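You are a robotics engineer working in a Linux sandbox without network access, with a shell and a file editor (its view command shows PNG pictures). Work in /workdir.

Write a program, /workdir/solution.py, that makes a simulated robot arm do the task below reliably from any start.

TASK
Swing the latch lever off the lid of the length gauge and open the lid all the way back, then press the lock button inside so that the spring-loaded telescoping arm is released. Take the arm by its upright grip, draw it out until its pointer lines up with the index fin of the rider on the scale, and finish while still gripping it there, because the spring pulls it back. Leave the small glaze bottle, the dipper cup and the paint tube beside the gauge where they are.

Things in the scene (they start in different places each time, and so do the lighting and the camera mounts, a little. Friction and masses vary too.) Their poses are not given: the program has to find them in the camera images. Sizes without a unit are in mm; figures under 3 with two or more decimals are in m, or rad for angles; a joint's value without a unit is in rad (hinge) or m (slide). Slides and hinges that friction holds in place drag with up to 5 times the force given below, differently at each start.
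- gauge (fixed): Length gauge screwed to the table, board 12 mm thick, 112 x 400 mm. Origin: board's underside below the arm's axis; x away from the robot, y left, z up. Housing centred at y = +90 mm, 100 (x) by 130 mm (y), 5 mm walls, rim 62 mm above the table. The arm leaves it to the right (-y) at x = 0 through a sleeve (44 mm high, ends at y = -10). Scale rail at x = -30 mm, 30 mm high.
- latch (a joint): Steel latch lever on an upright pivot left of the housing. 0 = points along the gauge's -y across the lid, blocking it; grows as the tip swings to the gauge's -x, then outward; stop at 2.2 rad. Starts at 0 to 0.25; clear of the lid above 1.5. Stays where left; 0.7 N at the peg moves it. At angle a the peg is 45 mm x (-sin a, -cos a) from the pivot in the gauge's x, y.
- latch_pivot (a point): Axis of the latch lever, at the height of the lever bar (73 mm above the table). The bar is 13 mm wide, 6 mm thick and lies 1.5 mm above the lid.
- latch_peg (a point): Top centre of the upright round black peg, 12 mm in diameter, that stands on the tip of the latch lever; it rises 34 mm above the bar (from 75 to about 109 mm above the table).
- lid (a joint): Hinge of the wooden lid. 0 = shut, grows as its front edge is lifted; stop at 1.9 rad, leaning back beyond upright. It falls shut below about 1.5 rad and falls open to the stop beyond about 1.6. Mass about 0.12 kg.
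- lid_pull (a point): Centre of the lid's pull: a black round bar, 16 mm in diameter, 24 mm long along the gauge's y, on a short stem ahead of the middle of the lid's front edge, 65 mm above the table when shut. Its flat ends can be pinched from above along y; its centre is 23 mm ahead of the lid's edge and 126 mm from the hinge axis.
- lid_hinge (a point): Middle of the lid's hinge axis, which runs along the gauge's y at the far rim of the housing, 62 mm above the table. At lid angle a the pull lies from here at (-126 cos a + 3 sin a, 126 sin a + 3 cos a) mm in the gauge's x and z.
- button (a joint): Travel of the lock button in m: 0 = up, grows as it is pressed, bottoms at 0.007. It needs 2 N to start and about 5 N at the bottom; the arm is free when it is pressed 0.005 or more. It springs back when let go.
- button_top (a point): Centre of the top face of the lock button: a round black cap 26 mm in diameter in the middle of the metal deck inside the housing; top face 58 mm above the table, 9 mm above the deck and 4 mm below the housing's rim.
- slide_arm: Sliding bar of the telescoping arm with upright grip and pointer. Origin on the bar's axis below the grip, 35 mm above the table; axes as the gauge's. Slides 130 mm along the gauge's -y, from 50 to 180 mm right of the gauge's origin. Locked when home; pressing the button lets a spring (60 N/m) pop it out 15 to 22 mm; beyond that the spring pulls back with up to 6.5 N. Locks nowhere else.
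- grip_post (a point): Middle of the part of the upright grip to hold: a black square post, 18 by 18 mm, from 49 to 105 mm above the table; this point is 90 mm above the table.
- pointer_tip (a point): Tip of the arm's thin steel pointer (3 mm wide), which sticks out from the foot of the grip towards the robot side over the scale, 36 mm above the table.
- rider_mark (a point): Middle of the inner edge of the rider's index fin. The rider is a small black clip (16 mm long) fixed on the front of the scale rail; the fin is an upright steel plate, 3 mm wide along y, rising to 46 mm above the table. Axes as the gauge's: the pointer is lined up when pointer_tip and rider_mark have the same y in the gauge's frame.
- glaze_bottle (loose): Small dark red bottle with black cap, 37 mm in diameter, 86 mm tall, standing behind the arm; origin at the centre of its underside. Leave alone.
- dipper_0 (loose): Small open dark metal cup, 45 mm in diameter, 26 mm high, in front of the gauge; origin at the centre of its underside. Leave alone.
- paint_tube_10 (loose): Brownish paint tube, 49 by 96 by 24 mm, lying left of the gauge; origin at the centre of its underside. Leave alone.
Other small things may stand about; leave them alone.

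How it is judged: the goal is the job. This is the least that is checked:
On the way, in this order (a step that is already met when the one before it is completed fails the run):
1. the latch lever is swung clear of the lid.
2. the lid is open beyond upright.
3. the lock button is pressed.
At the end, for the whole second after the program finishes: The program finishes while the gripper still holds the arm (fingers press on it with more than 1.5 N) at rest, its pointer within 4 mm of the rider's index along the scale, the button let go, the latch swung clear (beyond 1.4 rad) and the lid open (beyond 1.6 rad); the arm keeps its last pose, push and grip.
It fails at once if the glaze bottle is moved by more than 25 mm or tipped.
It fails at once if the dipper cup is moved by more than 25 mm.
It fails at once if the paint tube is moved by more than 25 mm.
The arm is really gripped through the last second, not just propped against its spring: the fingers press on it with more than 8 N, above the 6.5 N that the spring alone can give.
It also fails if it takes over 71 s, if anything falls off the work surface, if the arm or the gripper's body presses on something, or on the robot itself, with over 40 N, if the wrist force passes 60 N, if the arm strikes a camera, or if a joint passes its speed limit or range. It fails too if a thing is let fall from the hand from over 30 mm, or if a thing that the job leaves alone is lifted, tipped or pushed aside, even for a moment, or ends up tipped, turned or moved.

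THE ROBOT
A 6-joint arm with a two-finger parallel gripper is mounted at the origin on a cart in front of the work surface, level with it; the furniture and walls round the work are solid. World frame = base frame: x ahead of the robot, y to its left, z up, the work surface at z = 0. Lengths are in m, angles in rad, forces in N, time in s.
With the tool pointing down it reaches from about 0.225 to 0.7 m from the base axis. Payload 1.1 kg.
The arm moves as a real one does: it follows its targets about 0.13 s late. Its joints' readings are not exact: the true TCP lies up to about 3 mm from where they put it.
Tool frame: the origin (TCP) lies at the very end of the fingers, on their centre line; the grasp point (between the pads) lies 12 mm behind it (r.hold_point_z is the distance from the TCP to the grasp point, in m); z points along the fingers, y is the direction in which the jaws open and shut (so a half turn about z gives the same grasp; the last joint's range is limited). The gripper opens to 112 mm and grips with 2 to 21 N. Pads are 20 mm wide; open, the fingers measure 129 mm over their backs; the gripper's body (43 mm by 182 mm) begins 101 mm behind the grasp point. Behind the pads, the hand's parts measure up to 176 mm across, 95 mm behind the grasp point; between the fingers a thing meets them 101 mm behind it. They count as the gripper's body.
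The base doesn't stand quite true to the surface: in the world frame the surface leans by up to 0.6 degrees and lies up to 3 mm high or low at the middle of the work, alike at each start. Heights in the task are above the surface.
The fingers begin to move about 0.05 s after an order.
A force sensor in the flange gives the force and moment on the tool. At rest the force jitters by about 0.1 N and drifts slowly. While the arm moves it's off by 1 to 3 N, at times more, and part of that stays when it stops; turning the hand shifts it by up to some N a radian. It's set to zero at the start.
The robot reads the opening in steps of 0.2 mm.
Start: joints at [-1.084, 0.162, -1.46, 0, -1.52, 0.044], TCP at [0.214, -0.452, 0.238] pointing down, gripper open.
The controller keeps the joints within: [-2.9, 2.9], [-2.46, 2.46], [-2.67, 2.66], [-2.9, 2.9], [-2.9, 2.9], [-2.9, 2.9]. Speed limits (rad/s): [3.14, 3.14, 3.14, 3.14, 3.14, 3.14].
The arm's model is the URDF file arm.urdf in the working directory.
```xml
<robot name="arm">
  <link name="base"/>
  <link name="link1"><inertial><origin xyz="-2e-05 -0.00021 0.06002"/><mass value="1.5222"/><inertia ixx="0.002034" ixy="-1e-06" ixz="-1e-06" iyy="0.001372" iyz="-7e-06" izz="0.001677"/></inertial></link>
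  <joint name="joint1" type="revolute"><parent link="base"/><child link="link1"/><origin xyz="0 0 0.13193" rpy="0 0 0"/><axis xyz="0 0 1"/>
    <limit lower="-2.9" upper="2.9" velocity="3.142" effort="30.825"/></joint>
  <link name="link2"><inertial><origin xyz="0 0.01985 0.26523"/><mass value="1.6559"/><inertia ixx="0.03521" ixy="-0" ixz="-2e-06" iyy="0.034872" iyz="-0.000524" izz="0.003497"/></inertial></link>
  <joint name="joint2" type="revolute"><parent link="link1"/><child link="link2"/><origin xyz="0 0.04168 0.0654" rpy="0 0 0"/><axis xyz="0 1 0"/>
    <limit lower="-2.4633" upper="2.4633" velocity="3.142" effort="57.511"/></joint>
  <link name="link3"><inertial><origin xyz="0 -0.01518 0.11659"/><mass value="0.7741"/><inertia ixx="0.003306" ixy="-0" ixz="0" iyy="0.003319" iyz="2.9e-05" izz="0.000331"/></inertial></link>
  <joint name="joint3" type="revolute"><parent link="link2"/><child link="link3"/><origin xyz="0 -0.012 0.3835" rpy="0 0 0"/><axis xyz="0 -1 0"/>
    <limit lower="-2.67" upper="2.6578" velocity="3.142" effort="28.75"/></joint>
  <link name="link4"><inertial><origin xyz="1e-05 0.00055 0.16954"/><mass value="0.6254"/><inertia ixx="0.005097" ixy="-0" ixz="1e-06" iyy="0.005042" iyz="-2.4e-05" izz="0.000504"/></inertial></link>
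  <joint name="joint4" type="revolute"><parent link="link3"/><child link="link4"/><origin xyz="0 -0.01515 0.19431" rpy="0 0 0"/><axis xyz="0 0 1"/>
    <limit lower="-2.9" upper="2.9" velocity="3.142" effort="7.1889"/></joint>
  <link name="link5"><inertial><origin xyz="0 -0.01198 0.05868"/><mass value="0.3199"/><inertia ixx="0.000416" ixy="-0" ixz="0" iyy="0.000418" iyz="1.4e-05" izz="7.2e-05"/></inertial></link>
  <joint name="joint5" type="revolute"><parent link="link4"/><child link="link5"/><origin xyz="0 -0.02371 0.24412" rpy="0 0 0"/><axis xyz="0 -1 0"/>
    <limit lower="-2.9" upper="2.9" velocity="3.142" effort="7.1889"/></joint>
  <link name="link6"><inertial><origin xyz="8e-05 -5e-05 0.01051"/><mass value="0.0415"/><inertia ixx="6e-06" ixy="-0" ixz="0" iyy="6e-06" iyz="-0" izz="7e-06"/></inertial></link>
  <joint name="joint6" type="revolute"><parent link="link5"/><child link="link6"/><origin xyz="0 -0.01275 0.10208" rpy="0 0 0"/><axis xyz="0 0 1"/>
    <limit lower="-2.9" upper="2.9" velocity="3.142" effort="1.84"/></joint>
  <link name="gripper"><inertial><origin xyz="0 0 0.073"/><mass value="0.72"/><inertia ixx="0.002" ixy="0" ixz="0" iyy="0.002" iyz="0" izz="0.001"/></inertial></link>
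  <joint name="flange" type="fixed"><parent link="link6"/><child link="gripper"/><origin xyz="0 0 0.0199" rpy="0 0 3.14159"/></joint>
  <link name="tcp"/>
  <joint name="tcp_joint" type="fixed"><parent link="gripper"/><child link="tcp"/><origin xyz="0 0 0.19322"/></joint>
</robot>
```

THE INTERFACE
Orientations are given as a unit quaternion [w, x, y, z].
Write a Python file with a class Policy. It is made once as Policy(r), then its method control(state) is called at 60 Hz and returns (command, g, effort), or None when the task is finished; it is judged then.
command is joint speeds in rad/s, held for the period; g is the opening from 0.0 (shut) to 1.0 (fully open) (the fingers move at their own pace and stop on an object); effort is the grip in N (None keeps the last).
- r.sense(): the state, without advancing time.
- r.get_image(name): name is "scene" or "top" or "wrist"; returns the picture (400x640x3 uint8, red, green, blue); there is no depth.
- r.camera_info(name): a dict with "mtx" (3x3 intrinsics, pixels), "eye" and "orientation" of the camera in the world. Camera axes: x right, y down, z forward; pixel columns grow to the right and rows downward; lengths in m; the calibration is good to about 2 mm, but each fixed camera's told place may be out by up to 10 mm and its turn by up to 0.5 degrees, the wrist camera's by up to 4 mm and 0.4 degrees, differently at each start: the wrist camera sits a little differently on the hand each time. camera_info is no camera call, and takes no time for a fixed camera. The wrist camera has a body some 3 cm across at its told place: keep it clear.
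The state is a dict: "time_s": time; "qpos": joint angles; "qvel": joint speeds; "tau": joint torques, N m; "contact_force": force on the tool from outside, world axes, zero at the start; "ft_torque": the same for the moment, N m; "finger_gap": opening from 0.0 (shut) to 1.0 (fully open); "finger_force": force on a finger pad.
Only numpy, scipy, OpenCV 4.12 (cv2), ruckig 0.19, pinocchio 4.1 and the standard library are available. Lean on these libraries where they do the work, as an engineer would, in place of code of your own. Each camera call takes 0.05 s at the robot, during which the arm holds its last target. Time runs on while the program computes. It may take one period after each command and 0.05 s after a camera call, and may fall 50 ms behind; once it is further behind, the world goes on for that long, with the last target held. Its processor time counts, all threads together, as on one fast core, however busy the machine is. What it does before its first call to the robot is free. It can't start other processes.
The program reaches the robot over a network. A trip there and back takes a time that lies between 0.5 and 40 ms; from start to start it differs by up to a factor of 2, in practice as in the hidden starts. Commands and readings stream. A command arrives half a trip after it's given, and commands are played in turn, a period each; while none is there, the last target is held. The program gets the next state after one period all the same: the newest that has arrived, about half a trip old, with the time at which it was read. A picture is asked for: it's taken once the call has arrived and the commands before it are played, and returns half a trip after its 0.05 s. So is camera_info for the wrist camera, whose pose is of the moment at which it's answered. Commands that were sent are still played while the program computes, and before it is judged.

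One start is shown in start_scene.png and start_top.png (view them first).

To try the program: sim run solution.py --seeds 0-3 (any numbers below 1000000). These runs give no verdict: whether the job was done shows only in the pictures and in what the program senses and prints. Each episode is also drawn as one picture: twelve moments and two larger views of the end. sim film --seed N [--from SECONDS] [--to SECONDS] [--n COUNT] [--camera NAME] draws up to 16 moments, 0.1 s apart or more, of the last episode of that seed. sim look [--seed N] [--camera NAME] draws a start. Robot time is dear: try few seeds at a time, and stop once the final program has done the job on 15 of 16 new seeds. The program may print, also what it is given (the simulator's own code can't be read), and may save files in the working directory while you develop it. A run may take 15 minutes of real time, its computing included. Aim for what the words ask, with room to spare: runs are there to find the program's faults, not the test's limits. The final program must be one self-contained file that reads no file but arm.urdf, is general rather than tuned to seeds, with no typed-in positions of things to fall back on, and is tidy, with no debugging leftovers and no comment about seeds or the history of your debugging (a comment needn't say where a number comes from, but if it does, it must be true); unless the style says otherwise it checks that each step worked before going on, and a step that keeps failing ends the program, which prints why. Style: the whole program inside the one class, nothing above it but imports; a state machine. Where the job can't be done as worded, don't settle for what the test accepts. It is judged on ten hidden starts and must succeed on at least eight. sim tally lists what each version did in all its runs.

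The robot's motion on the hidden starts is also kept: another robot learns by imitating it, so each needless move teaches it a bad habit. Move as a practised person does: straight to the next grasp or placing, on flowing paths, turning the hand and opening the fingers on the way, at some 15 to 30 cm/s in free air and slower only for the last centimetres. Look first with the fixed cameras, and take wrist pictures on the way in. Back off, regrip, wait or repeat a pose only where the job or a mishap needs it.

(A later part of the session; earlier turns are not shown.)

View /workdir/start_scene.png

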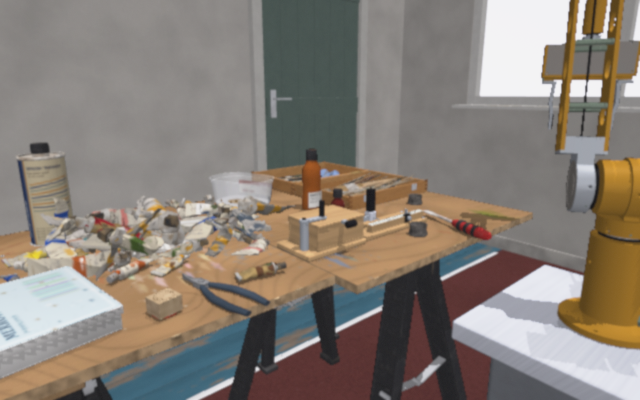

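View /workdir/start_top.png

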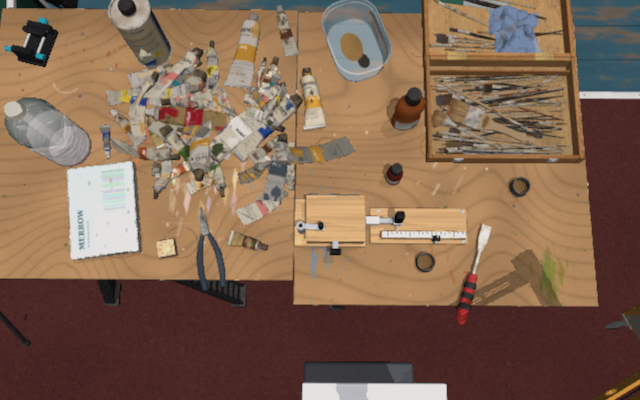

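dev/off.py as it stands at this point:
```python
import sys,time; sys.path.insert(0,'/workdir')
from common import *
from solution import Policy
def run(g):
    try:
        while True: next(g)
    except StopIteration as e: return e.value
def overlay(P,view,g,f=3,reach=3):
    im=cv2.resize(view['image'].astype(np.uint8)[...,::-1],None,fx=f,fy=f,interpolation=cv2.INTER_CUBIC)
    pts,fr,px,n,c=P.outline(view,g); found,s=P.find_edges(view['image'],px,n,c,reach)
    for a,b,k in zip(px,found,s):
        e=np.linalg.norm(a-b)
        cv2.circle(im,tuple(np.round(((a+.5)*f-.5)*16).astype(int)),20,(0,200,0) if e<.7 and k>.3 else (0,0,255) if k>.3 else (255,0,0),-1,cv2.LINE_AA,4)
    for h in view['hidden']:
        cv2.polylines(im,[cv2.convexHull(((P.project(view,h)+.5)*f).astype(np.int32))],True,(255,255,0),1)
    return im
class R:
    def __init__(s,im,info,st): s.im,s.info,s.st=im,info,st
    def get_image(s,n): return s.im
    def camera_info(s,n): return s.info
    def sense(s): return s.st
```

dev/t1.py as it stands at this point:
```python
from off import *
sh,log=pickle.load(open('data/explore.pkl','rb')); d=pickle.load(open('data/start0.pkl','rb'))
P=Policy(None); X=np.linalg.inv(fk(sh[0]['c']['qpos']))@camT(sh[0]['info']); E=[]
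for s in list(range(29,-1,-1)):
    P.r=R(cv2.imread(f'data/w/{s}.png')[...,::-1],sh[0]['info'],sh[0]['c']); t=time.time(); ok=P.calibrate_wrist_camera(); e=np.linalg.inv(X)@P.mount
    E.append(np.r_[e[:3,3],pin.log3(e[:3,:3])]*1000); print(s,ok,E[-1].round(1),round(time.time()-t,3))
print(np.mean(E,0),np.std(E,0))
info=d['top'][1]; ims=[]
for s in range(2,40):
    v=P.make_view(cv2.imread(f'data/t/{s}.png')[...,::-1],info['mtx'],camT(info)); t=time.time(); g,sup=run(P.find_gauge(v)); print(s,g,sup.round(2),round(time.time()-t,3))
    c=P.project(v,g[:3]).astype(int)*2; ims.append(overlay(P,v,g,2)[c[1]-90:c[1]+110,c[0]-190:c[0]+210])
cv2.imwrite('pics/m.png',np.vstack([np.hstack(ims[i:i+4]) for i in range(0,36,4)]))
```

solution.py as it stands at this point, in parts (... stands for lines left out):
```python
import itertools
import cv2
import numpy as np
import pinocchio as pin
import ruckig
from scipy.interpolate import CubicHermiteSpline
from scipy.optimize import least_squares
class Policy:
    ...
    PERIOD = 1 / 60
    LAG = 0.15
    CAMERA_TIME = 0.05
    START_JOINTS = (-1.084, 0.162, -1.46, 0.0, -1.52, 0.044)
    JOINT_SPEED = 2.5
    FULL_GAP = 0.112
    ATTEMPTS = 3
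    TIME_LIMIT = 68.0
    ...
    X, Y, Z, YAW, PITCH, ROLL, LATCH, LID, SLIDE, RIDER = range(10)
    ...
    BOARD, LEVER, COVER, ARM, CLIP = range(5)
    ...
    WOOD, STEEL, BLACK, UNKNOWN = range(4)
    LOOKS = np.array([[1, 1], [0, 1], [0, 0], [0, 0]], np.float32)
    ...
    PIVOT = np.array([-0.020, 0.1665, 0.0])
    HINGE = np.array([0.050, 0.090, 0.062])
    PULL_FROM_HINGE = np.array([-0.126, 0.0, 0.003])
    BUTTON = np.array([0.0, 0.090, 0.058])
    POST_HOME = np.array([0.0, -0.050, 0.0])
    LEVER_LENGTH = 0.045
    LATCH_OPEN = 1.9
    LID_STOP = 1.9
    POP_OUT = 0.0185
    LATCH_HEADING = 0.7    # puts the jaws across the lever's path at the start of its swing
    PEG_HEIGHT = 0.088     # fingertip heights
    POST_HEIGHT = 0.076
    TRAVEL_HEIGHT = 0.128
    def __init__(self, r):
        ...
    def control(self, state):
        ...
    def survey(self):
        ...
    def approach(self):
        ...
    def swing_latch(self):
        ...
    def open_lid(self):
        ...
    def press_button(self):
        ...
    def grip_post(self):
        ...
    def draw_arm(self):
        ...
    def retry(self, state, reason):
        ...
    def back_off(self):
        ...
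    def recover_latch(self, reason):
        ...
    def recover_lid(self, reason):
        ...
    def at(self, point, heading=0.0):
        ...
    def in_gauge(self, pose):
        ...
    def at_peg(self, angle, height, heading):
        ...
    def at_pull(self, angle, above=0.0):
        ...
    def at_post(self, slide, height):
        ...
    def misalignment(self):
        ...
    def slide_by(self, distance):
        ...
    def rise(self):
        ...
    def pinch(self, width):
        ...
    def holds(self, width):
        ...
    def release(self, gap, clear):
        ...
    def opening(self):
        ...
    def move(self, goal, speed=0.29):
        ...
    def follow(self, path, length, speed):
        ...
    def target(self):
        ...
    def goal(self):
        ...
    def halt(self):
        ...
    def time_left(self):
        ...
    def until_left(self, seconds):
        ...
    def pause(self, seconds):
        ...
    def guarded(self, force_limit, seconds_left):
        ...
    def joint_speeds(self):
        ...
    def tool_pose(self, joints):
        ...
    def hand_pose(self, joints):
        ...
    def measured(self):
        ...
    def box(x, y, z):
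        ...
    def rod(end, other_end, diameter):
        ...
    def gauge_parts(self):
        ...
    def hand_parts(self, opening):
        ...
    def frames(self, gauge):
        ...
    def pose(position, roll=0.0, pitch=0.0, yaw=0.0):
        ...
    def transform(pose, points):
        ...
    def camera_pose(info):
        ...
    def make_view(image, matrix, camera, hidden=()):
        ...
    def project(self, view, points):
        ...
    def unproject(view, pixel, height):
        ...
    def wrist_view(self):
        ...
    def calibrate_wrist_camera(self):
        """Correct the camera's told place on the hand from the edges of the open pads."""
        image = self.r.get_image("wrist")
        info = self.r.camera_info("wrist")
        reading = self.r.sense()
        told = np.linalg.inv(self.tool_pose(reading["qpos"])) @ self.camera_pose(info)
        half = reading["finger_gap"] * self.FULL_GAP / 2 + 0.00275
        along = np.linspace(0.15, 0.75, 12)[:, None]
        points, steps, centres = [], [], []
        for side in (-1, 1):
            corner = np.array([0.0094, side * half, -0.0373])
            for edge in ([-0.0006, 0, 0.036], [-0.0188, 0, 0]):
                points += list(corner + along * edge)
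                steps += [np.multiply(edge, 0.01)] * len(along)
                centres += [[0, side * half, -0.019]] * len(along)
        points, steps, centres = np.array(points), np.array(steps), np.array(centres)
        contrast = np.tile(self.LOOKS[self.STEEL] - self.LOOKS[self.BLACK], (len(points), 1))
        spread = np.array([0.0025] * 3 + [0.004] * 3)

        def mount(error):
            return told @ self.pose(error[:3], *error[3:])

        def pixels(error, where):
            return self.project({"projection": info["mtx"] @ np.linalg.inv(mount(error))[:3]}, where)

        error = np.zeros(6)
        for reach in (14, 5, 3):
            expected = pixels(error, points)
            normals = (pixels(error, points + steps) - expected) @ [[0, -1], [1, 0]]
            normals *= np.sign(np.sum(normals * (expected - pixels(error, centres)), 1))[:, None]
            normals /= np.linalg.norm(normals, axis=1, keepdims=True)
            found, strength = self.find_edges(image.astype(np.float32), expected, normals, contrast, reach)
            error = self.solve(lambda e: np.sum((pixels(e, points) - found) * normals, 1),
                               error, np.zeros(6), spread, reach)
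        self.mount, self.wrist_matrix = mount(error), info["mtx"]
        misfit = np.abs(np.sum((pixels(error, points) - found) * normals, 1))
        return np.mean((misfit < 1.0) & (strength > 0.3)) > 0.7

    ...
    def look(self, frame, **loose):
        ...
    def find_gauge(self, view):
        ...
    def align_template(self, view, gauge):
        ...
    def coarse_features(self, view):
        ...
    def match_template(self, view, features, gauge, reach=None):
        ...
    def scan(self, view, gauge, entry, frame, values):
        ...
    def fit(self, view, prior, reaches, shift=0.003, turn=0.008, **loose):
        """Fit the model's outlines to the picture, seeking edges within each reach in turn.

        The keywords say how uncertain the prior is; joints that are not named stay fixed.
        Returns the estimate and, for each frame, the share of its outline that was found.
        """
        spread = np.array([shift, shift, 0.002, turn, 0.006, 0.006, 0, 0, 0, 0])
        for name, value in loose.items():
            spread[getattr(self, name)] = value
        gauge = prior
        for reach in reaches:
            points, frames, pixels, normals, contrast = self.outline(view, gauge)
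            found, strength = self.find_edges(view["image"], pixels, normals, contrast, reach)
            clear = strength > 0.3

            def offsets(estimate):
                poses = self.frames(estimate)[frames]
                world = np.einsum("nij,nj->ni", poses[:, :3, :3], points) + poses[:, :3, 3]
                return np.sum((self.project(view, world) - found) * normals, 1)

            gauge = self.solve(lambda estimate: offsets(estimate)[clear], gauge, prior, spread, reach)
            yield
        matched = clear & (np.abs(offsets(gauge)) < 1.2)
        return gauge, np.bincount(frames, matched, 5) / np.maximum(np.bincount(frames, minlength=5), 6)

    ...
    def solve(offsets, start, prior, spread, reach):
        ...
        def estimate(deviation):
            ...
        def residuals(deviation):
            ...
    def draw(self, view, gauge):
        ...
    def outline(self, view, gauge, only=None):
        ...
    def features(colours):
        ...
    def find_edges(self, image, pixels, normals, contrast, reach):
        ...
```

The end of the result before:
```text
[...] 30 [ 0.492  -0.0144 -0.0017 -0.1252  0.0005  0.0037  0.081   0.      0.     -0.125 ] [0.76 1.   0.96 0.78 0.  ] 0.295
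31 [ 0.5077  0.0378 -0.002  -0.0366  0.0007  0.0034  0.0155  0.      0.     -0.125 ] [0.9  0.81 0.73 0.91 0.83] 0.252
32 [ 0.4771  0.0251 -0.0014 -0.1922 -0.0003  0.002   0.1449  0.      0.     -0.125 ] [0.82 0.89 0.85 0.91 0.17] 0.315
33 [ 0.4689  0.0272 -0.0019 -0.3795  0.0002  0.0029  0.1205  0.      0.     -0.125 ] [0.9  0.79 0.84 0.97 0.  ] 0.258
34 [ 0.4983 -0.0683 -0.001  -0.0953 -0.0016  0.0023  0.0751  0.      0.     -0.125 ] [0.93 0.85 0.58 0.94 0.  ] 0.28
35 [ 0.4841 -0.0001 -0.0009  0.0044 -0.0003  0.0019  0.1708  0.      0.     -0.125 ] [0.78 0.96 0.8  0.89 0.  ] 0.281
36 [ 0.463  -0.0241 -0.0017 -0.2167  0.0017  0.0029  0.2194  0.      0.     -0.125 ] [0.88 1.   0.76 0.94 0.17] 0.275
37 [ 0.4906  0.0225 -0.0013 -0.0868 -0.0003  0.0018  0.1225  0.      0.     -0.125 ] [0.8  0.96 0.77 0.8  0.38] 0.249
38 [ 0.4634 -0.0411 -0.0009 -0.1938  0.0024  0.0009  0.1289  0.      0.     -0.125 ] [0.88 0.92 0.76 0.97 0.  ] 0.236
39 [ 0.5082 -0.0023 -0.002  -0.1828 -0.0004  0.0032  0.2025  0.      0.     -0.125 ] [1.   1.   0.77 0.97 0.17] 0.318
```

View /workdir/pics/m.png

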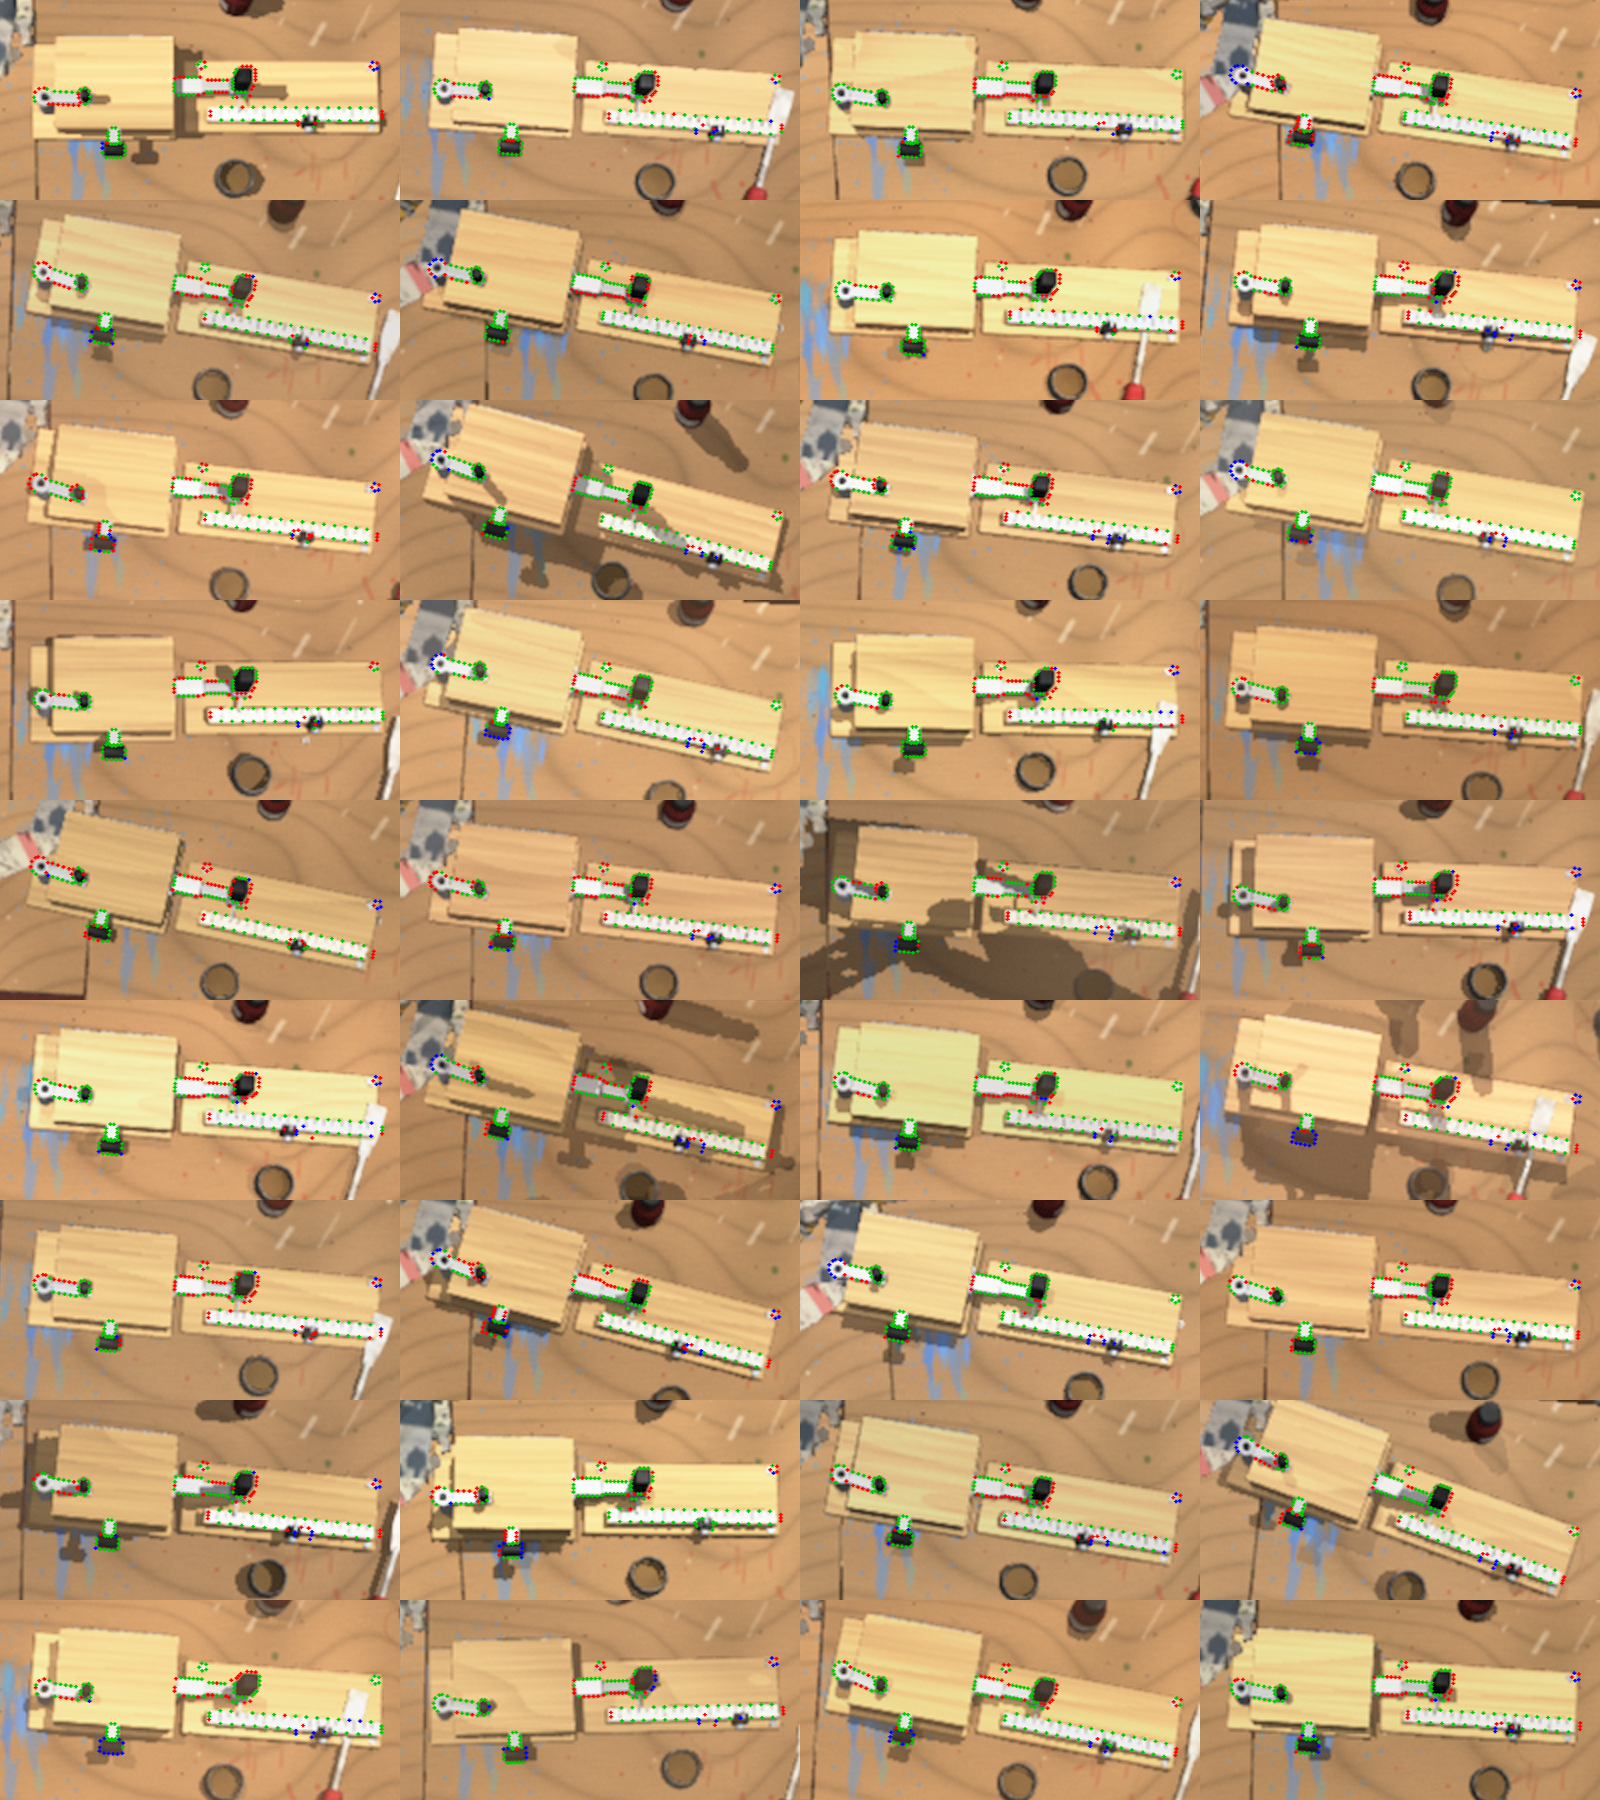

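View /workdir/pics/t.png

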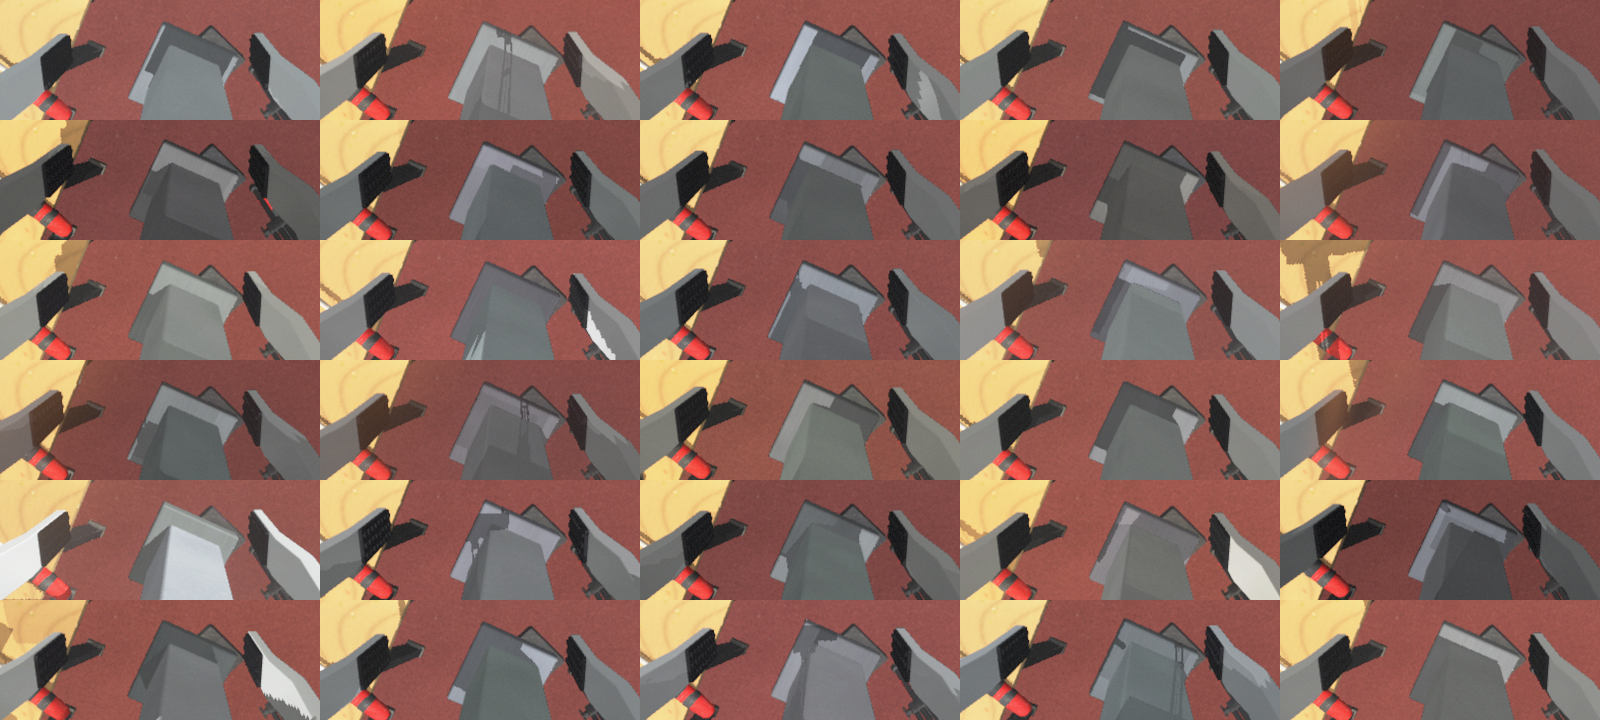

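```bash
cd /workdir; python - <<'E'
s=open('solution.py').read()
s=s.replace("contrast = np.tile(self.LOOKS[self.STEEL] - self.LOOKS[self.BLACK], (len(points), 1))","contrast = np.tile([-0.5, 1.0], (len(points), 1))  # lighter outside the pad, but not wood")
s=s.replace("(strength > 0.3)) > 0.7","(strength > 0.1)) > 0.7").replace("clear = strength > 0.3","clear = strength > 0.2")
open('solution.py','w').write(s)
E
python dev/t1.py | head -31
cat > dev/t2.py <<'E'
from off import *
sh,log=pickle.load(open('data/explore.pkl','rb')); d=pickle.load(open('data/start0.pkl','rb'))
P=Policy(None); P.r=R(sh[0]['im'],sh[0]['info'],sh[0]['c']); P.calibrate_wrist_camera()
info=d['top'][1]; g0,sup=run(P.find_gauge(P.make_view(d['top'][0],info['mtx'],camT(info)))); print(g0)
class R2:
    def __init__(s,x): s.x=x; s.k=0
    def sense(s): s.k+=1; return s.x['a'] if s.k%2 else s.x['b']
    def get_image(s,n): return s.x['im']
ims=[]
for k,ct in [(1,.05),(2,.05),(2,0),(3,.05),(4,.05),(5,.05),(6,.05),(7,.05),(8,.05)]:
    P.r=R2(sh[k]); P.CAMERA_TIME=ct; t0=time.time(); v=P.wrist_view(); g=P.align_template(v,g0); t1=time.time()
    g,s=run(P.fit(v,g,(10,5,3),shift=.015)); t2=time.time(); g=run(P.scan(v,g,P.RIDER,P.CLIP,np.arange(-.185,-.065,.004))); t3=time.time(); g,s=run(P.fit(v,g,(4,3),RIDER=.005,LATCH=.1,SLIDE=.003))
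    print(k,ct,(g*1000).round(1),s.round(2),np.diff([t0,t1,t2,t3]).round(3))
    if k in(4,6): ims.append(overlay(P,v,g,4)[160:1000,:] if k==4 else overlay(P,v,g,4)[260:1400,:])
cv2.imwrite('pics/m.png',np.vstack([ims[0][:,650:2450],ims[1][:,:1800]]))
E
python dev/t2.py
```

View /workdir/pics/m.png

```text
29 True [ 0.8 -1.7  0.2  0.3  0.2  2.9] 0.021
28 True [ 2.6  2.9 -2.  -2.   0.9 -0.7] 0.018
27 True [-1.3  1.4 -2.4 -1.2 -0.9  0.9] 0.017
26 True [ 1.7 -2.1 -0.8  0.5  0.9 -1.1] 0.015
25 True [ 3.4 -0.9 -1.1 -0.1  1.5 -0.2] 0.021
24 True [ 3.9  3.9 -1.5 -2.2  1.5  0.1] 0.018
23 True [ 0.5 -0.8  1.7  0.1  0.4 -1.2] 0.016
22 True [ 0.6 -0.1 -2.7 -0.6 -0.1  2.3] 0.021
21 True [ 0.8  1.8  0.2 -1.2  0.2  0.5] 0.018
20 True [ 0.9  0.7  0.5 -0.5  0.3  3.7] 0.015
19 True [ 2.9  0.1 -1.2 -0.7  1.3 -2.3] 0.021
18 True [ 0.4 -1.8  0.9  0.4  0.3 -1.1] 0.023
17 True [ 1.5  2.4  1.9 -1.3  0.8 -1.9] 0.021
16 True [ 1.5 -1.5  0.4  0.3  0.8 -1.1] 0.02
15 True [ 4.4  0.7  1.6 -0.5  2.   0.4] 0.02
14 True [ 0.2 -0.8 -0.7 -0.2 -0.   0.5] 0.017
13 True [-1.   0.4  0.6 -0.7 -0.4 -0.4] 0.018
12 True [ 1.3  1.4  1.8 -0.9  0.8 -0.7] 0.02
11 True [-0.1 -1.6 -3.4  0.1 -0.5 -0. ] 0.02
10 True [ 3.5 -0.9 -3.5 -0.3  1.   1.7] 0.021
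9 True [-0.5  0.7  0.  -0.8 -0.2  0.5] 0.019
8 True [ 2.2 -0.2 -0.6 -0.3  0.9 -1.2] 0.015
7 True [ 2.   0.3 -0.3 -0.5  0.7  2.1] 0.021
6 True [-0.1 -0.   1.8 -0.2  0.1  1.6] 0.019
5 True [ 0.1  3.8 -1.9 -2.2 -0.2 -1.5] 0.021
4 True [ 1.1  2.2 -3.7 -1.5 -0.   2. ] 0.019
3 True [ 0.9  0.6  0.7 -0.5  0.4  0.7] 0.019
2 True [ 0.4 -1.6 -2.5  0.1 -0.  -1.2] 0.02
1 True [ 3.5 -0.8 -0.8 -0.1  1.4  1.2] 0.018
0 True [-0.  -1.5 -0.4  0.2 -0.   1.8] 0.019
[ 1.2689  0.2338 -0.5799 -0.5491  0.4606  0.2779] [1.4566 1.6367 1.621  0.7249 0.6649 1.4891]
[ 0.5313 -0.0434 -0.0011  0.0126 -0.0018  0.0025  0.1051  0.      0.     -0.125 ]
1 0.05 [ 524.6   19.2   -0.6   54.3   -6.3    3.2   80.9    0.    -0.1 -128.1] [0.94 0.92 0.82 0.7  1.  ] [0.017 0.032 0.065]
2 0.05 [ 525.2   18.9   -0.8   54.6   -4.6    6.9   80.9    0.     0.9 -128.1] [0.96 0.9  0.94 0.88 0.86] [0.014 0.036 0.07 ]
2 0 [ 525.9   11.7   -6.9   60.1   -7.6    2.4   79.6    0.    -1.8 -107.9] [0.39 0.32 0.26 0.15 0.86] [0.013 0.033 0.071]
3 0.05 [ 526.5   18.7   -1.2   54.3   -7.8    3.3   75.8    0.     0.1 -127.6] [1.   0.91 0.95 0.73 0.69] [0.015 0.03  0.07 ]
4 0.05 [ 526.7    5.8   -2.6   52.9    0.3    6.2  128.7    0.    -2.6 -115.8] [0.51 0.14 0.18 0.47 0.56] [0.016 0.023 0.057]
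5 0.05 [ 525.3   17.6    0.1   54.9    4.3   -2.1   83.6    0.     0.  -185. ] [1.   1.   0.91 0.5  0.  ] [0.015 0.025 0.06 ]
6 0.05 [ 525.2    1.9   -0.9   53.9    5.8    8.4   61.     0.     0.3 -110.9] [0.52 0.25 0.2  0.32 1.  ] [0.013 0.036 0.078]
7 0.05 [ 528.    18.6   -0.2   35.6   -4.2    1.5  105.1    0.     0.  -128.5] [0.97 0.   0.   0.   0.67] [0.011 0.027 0.073]
8 0.05 [ 526.6   17.8   -1.3   53.6  -13.9    2.5  105.1    0.    -0.6 -127.7] [0.97 0.   0.   0.58 1.  ] [0.015 0.026 0.065]
```

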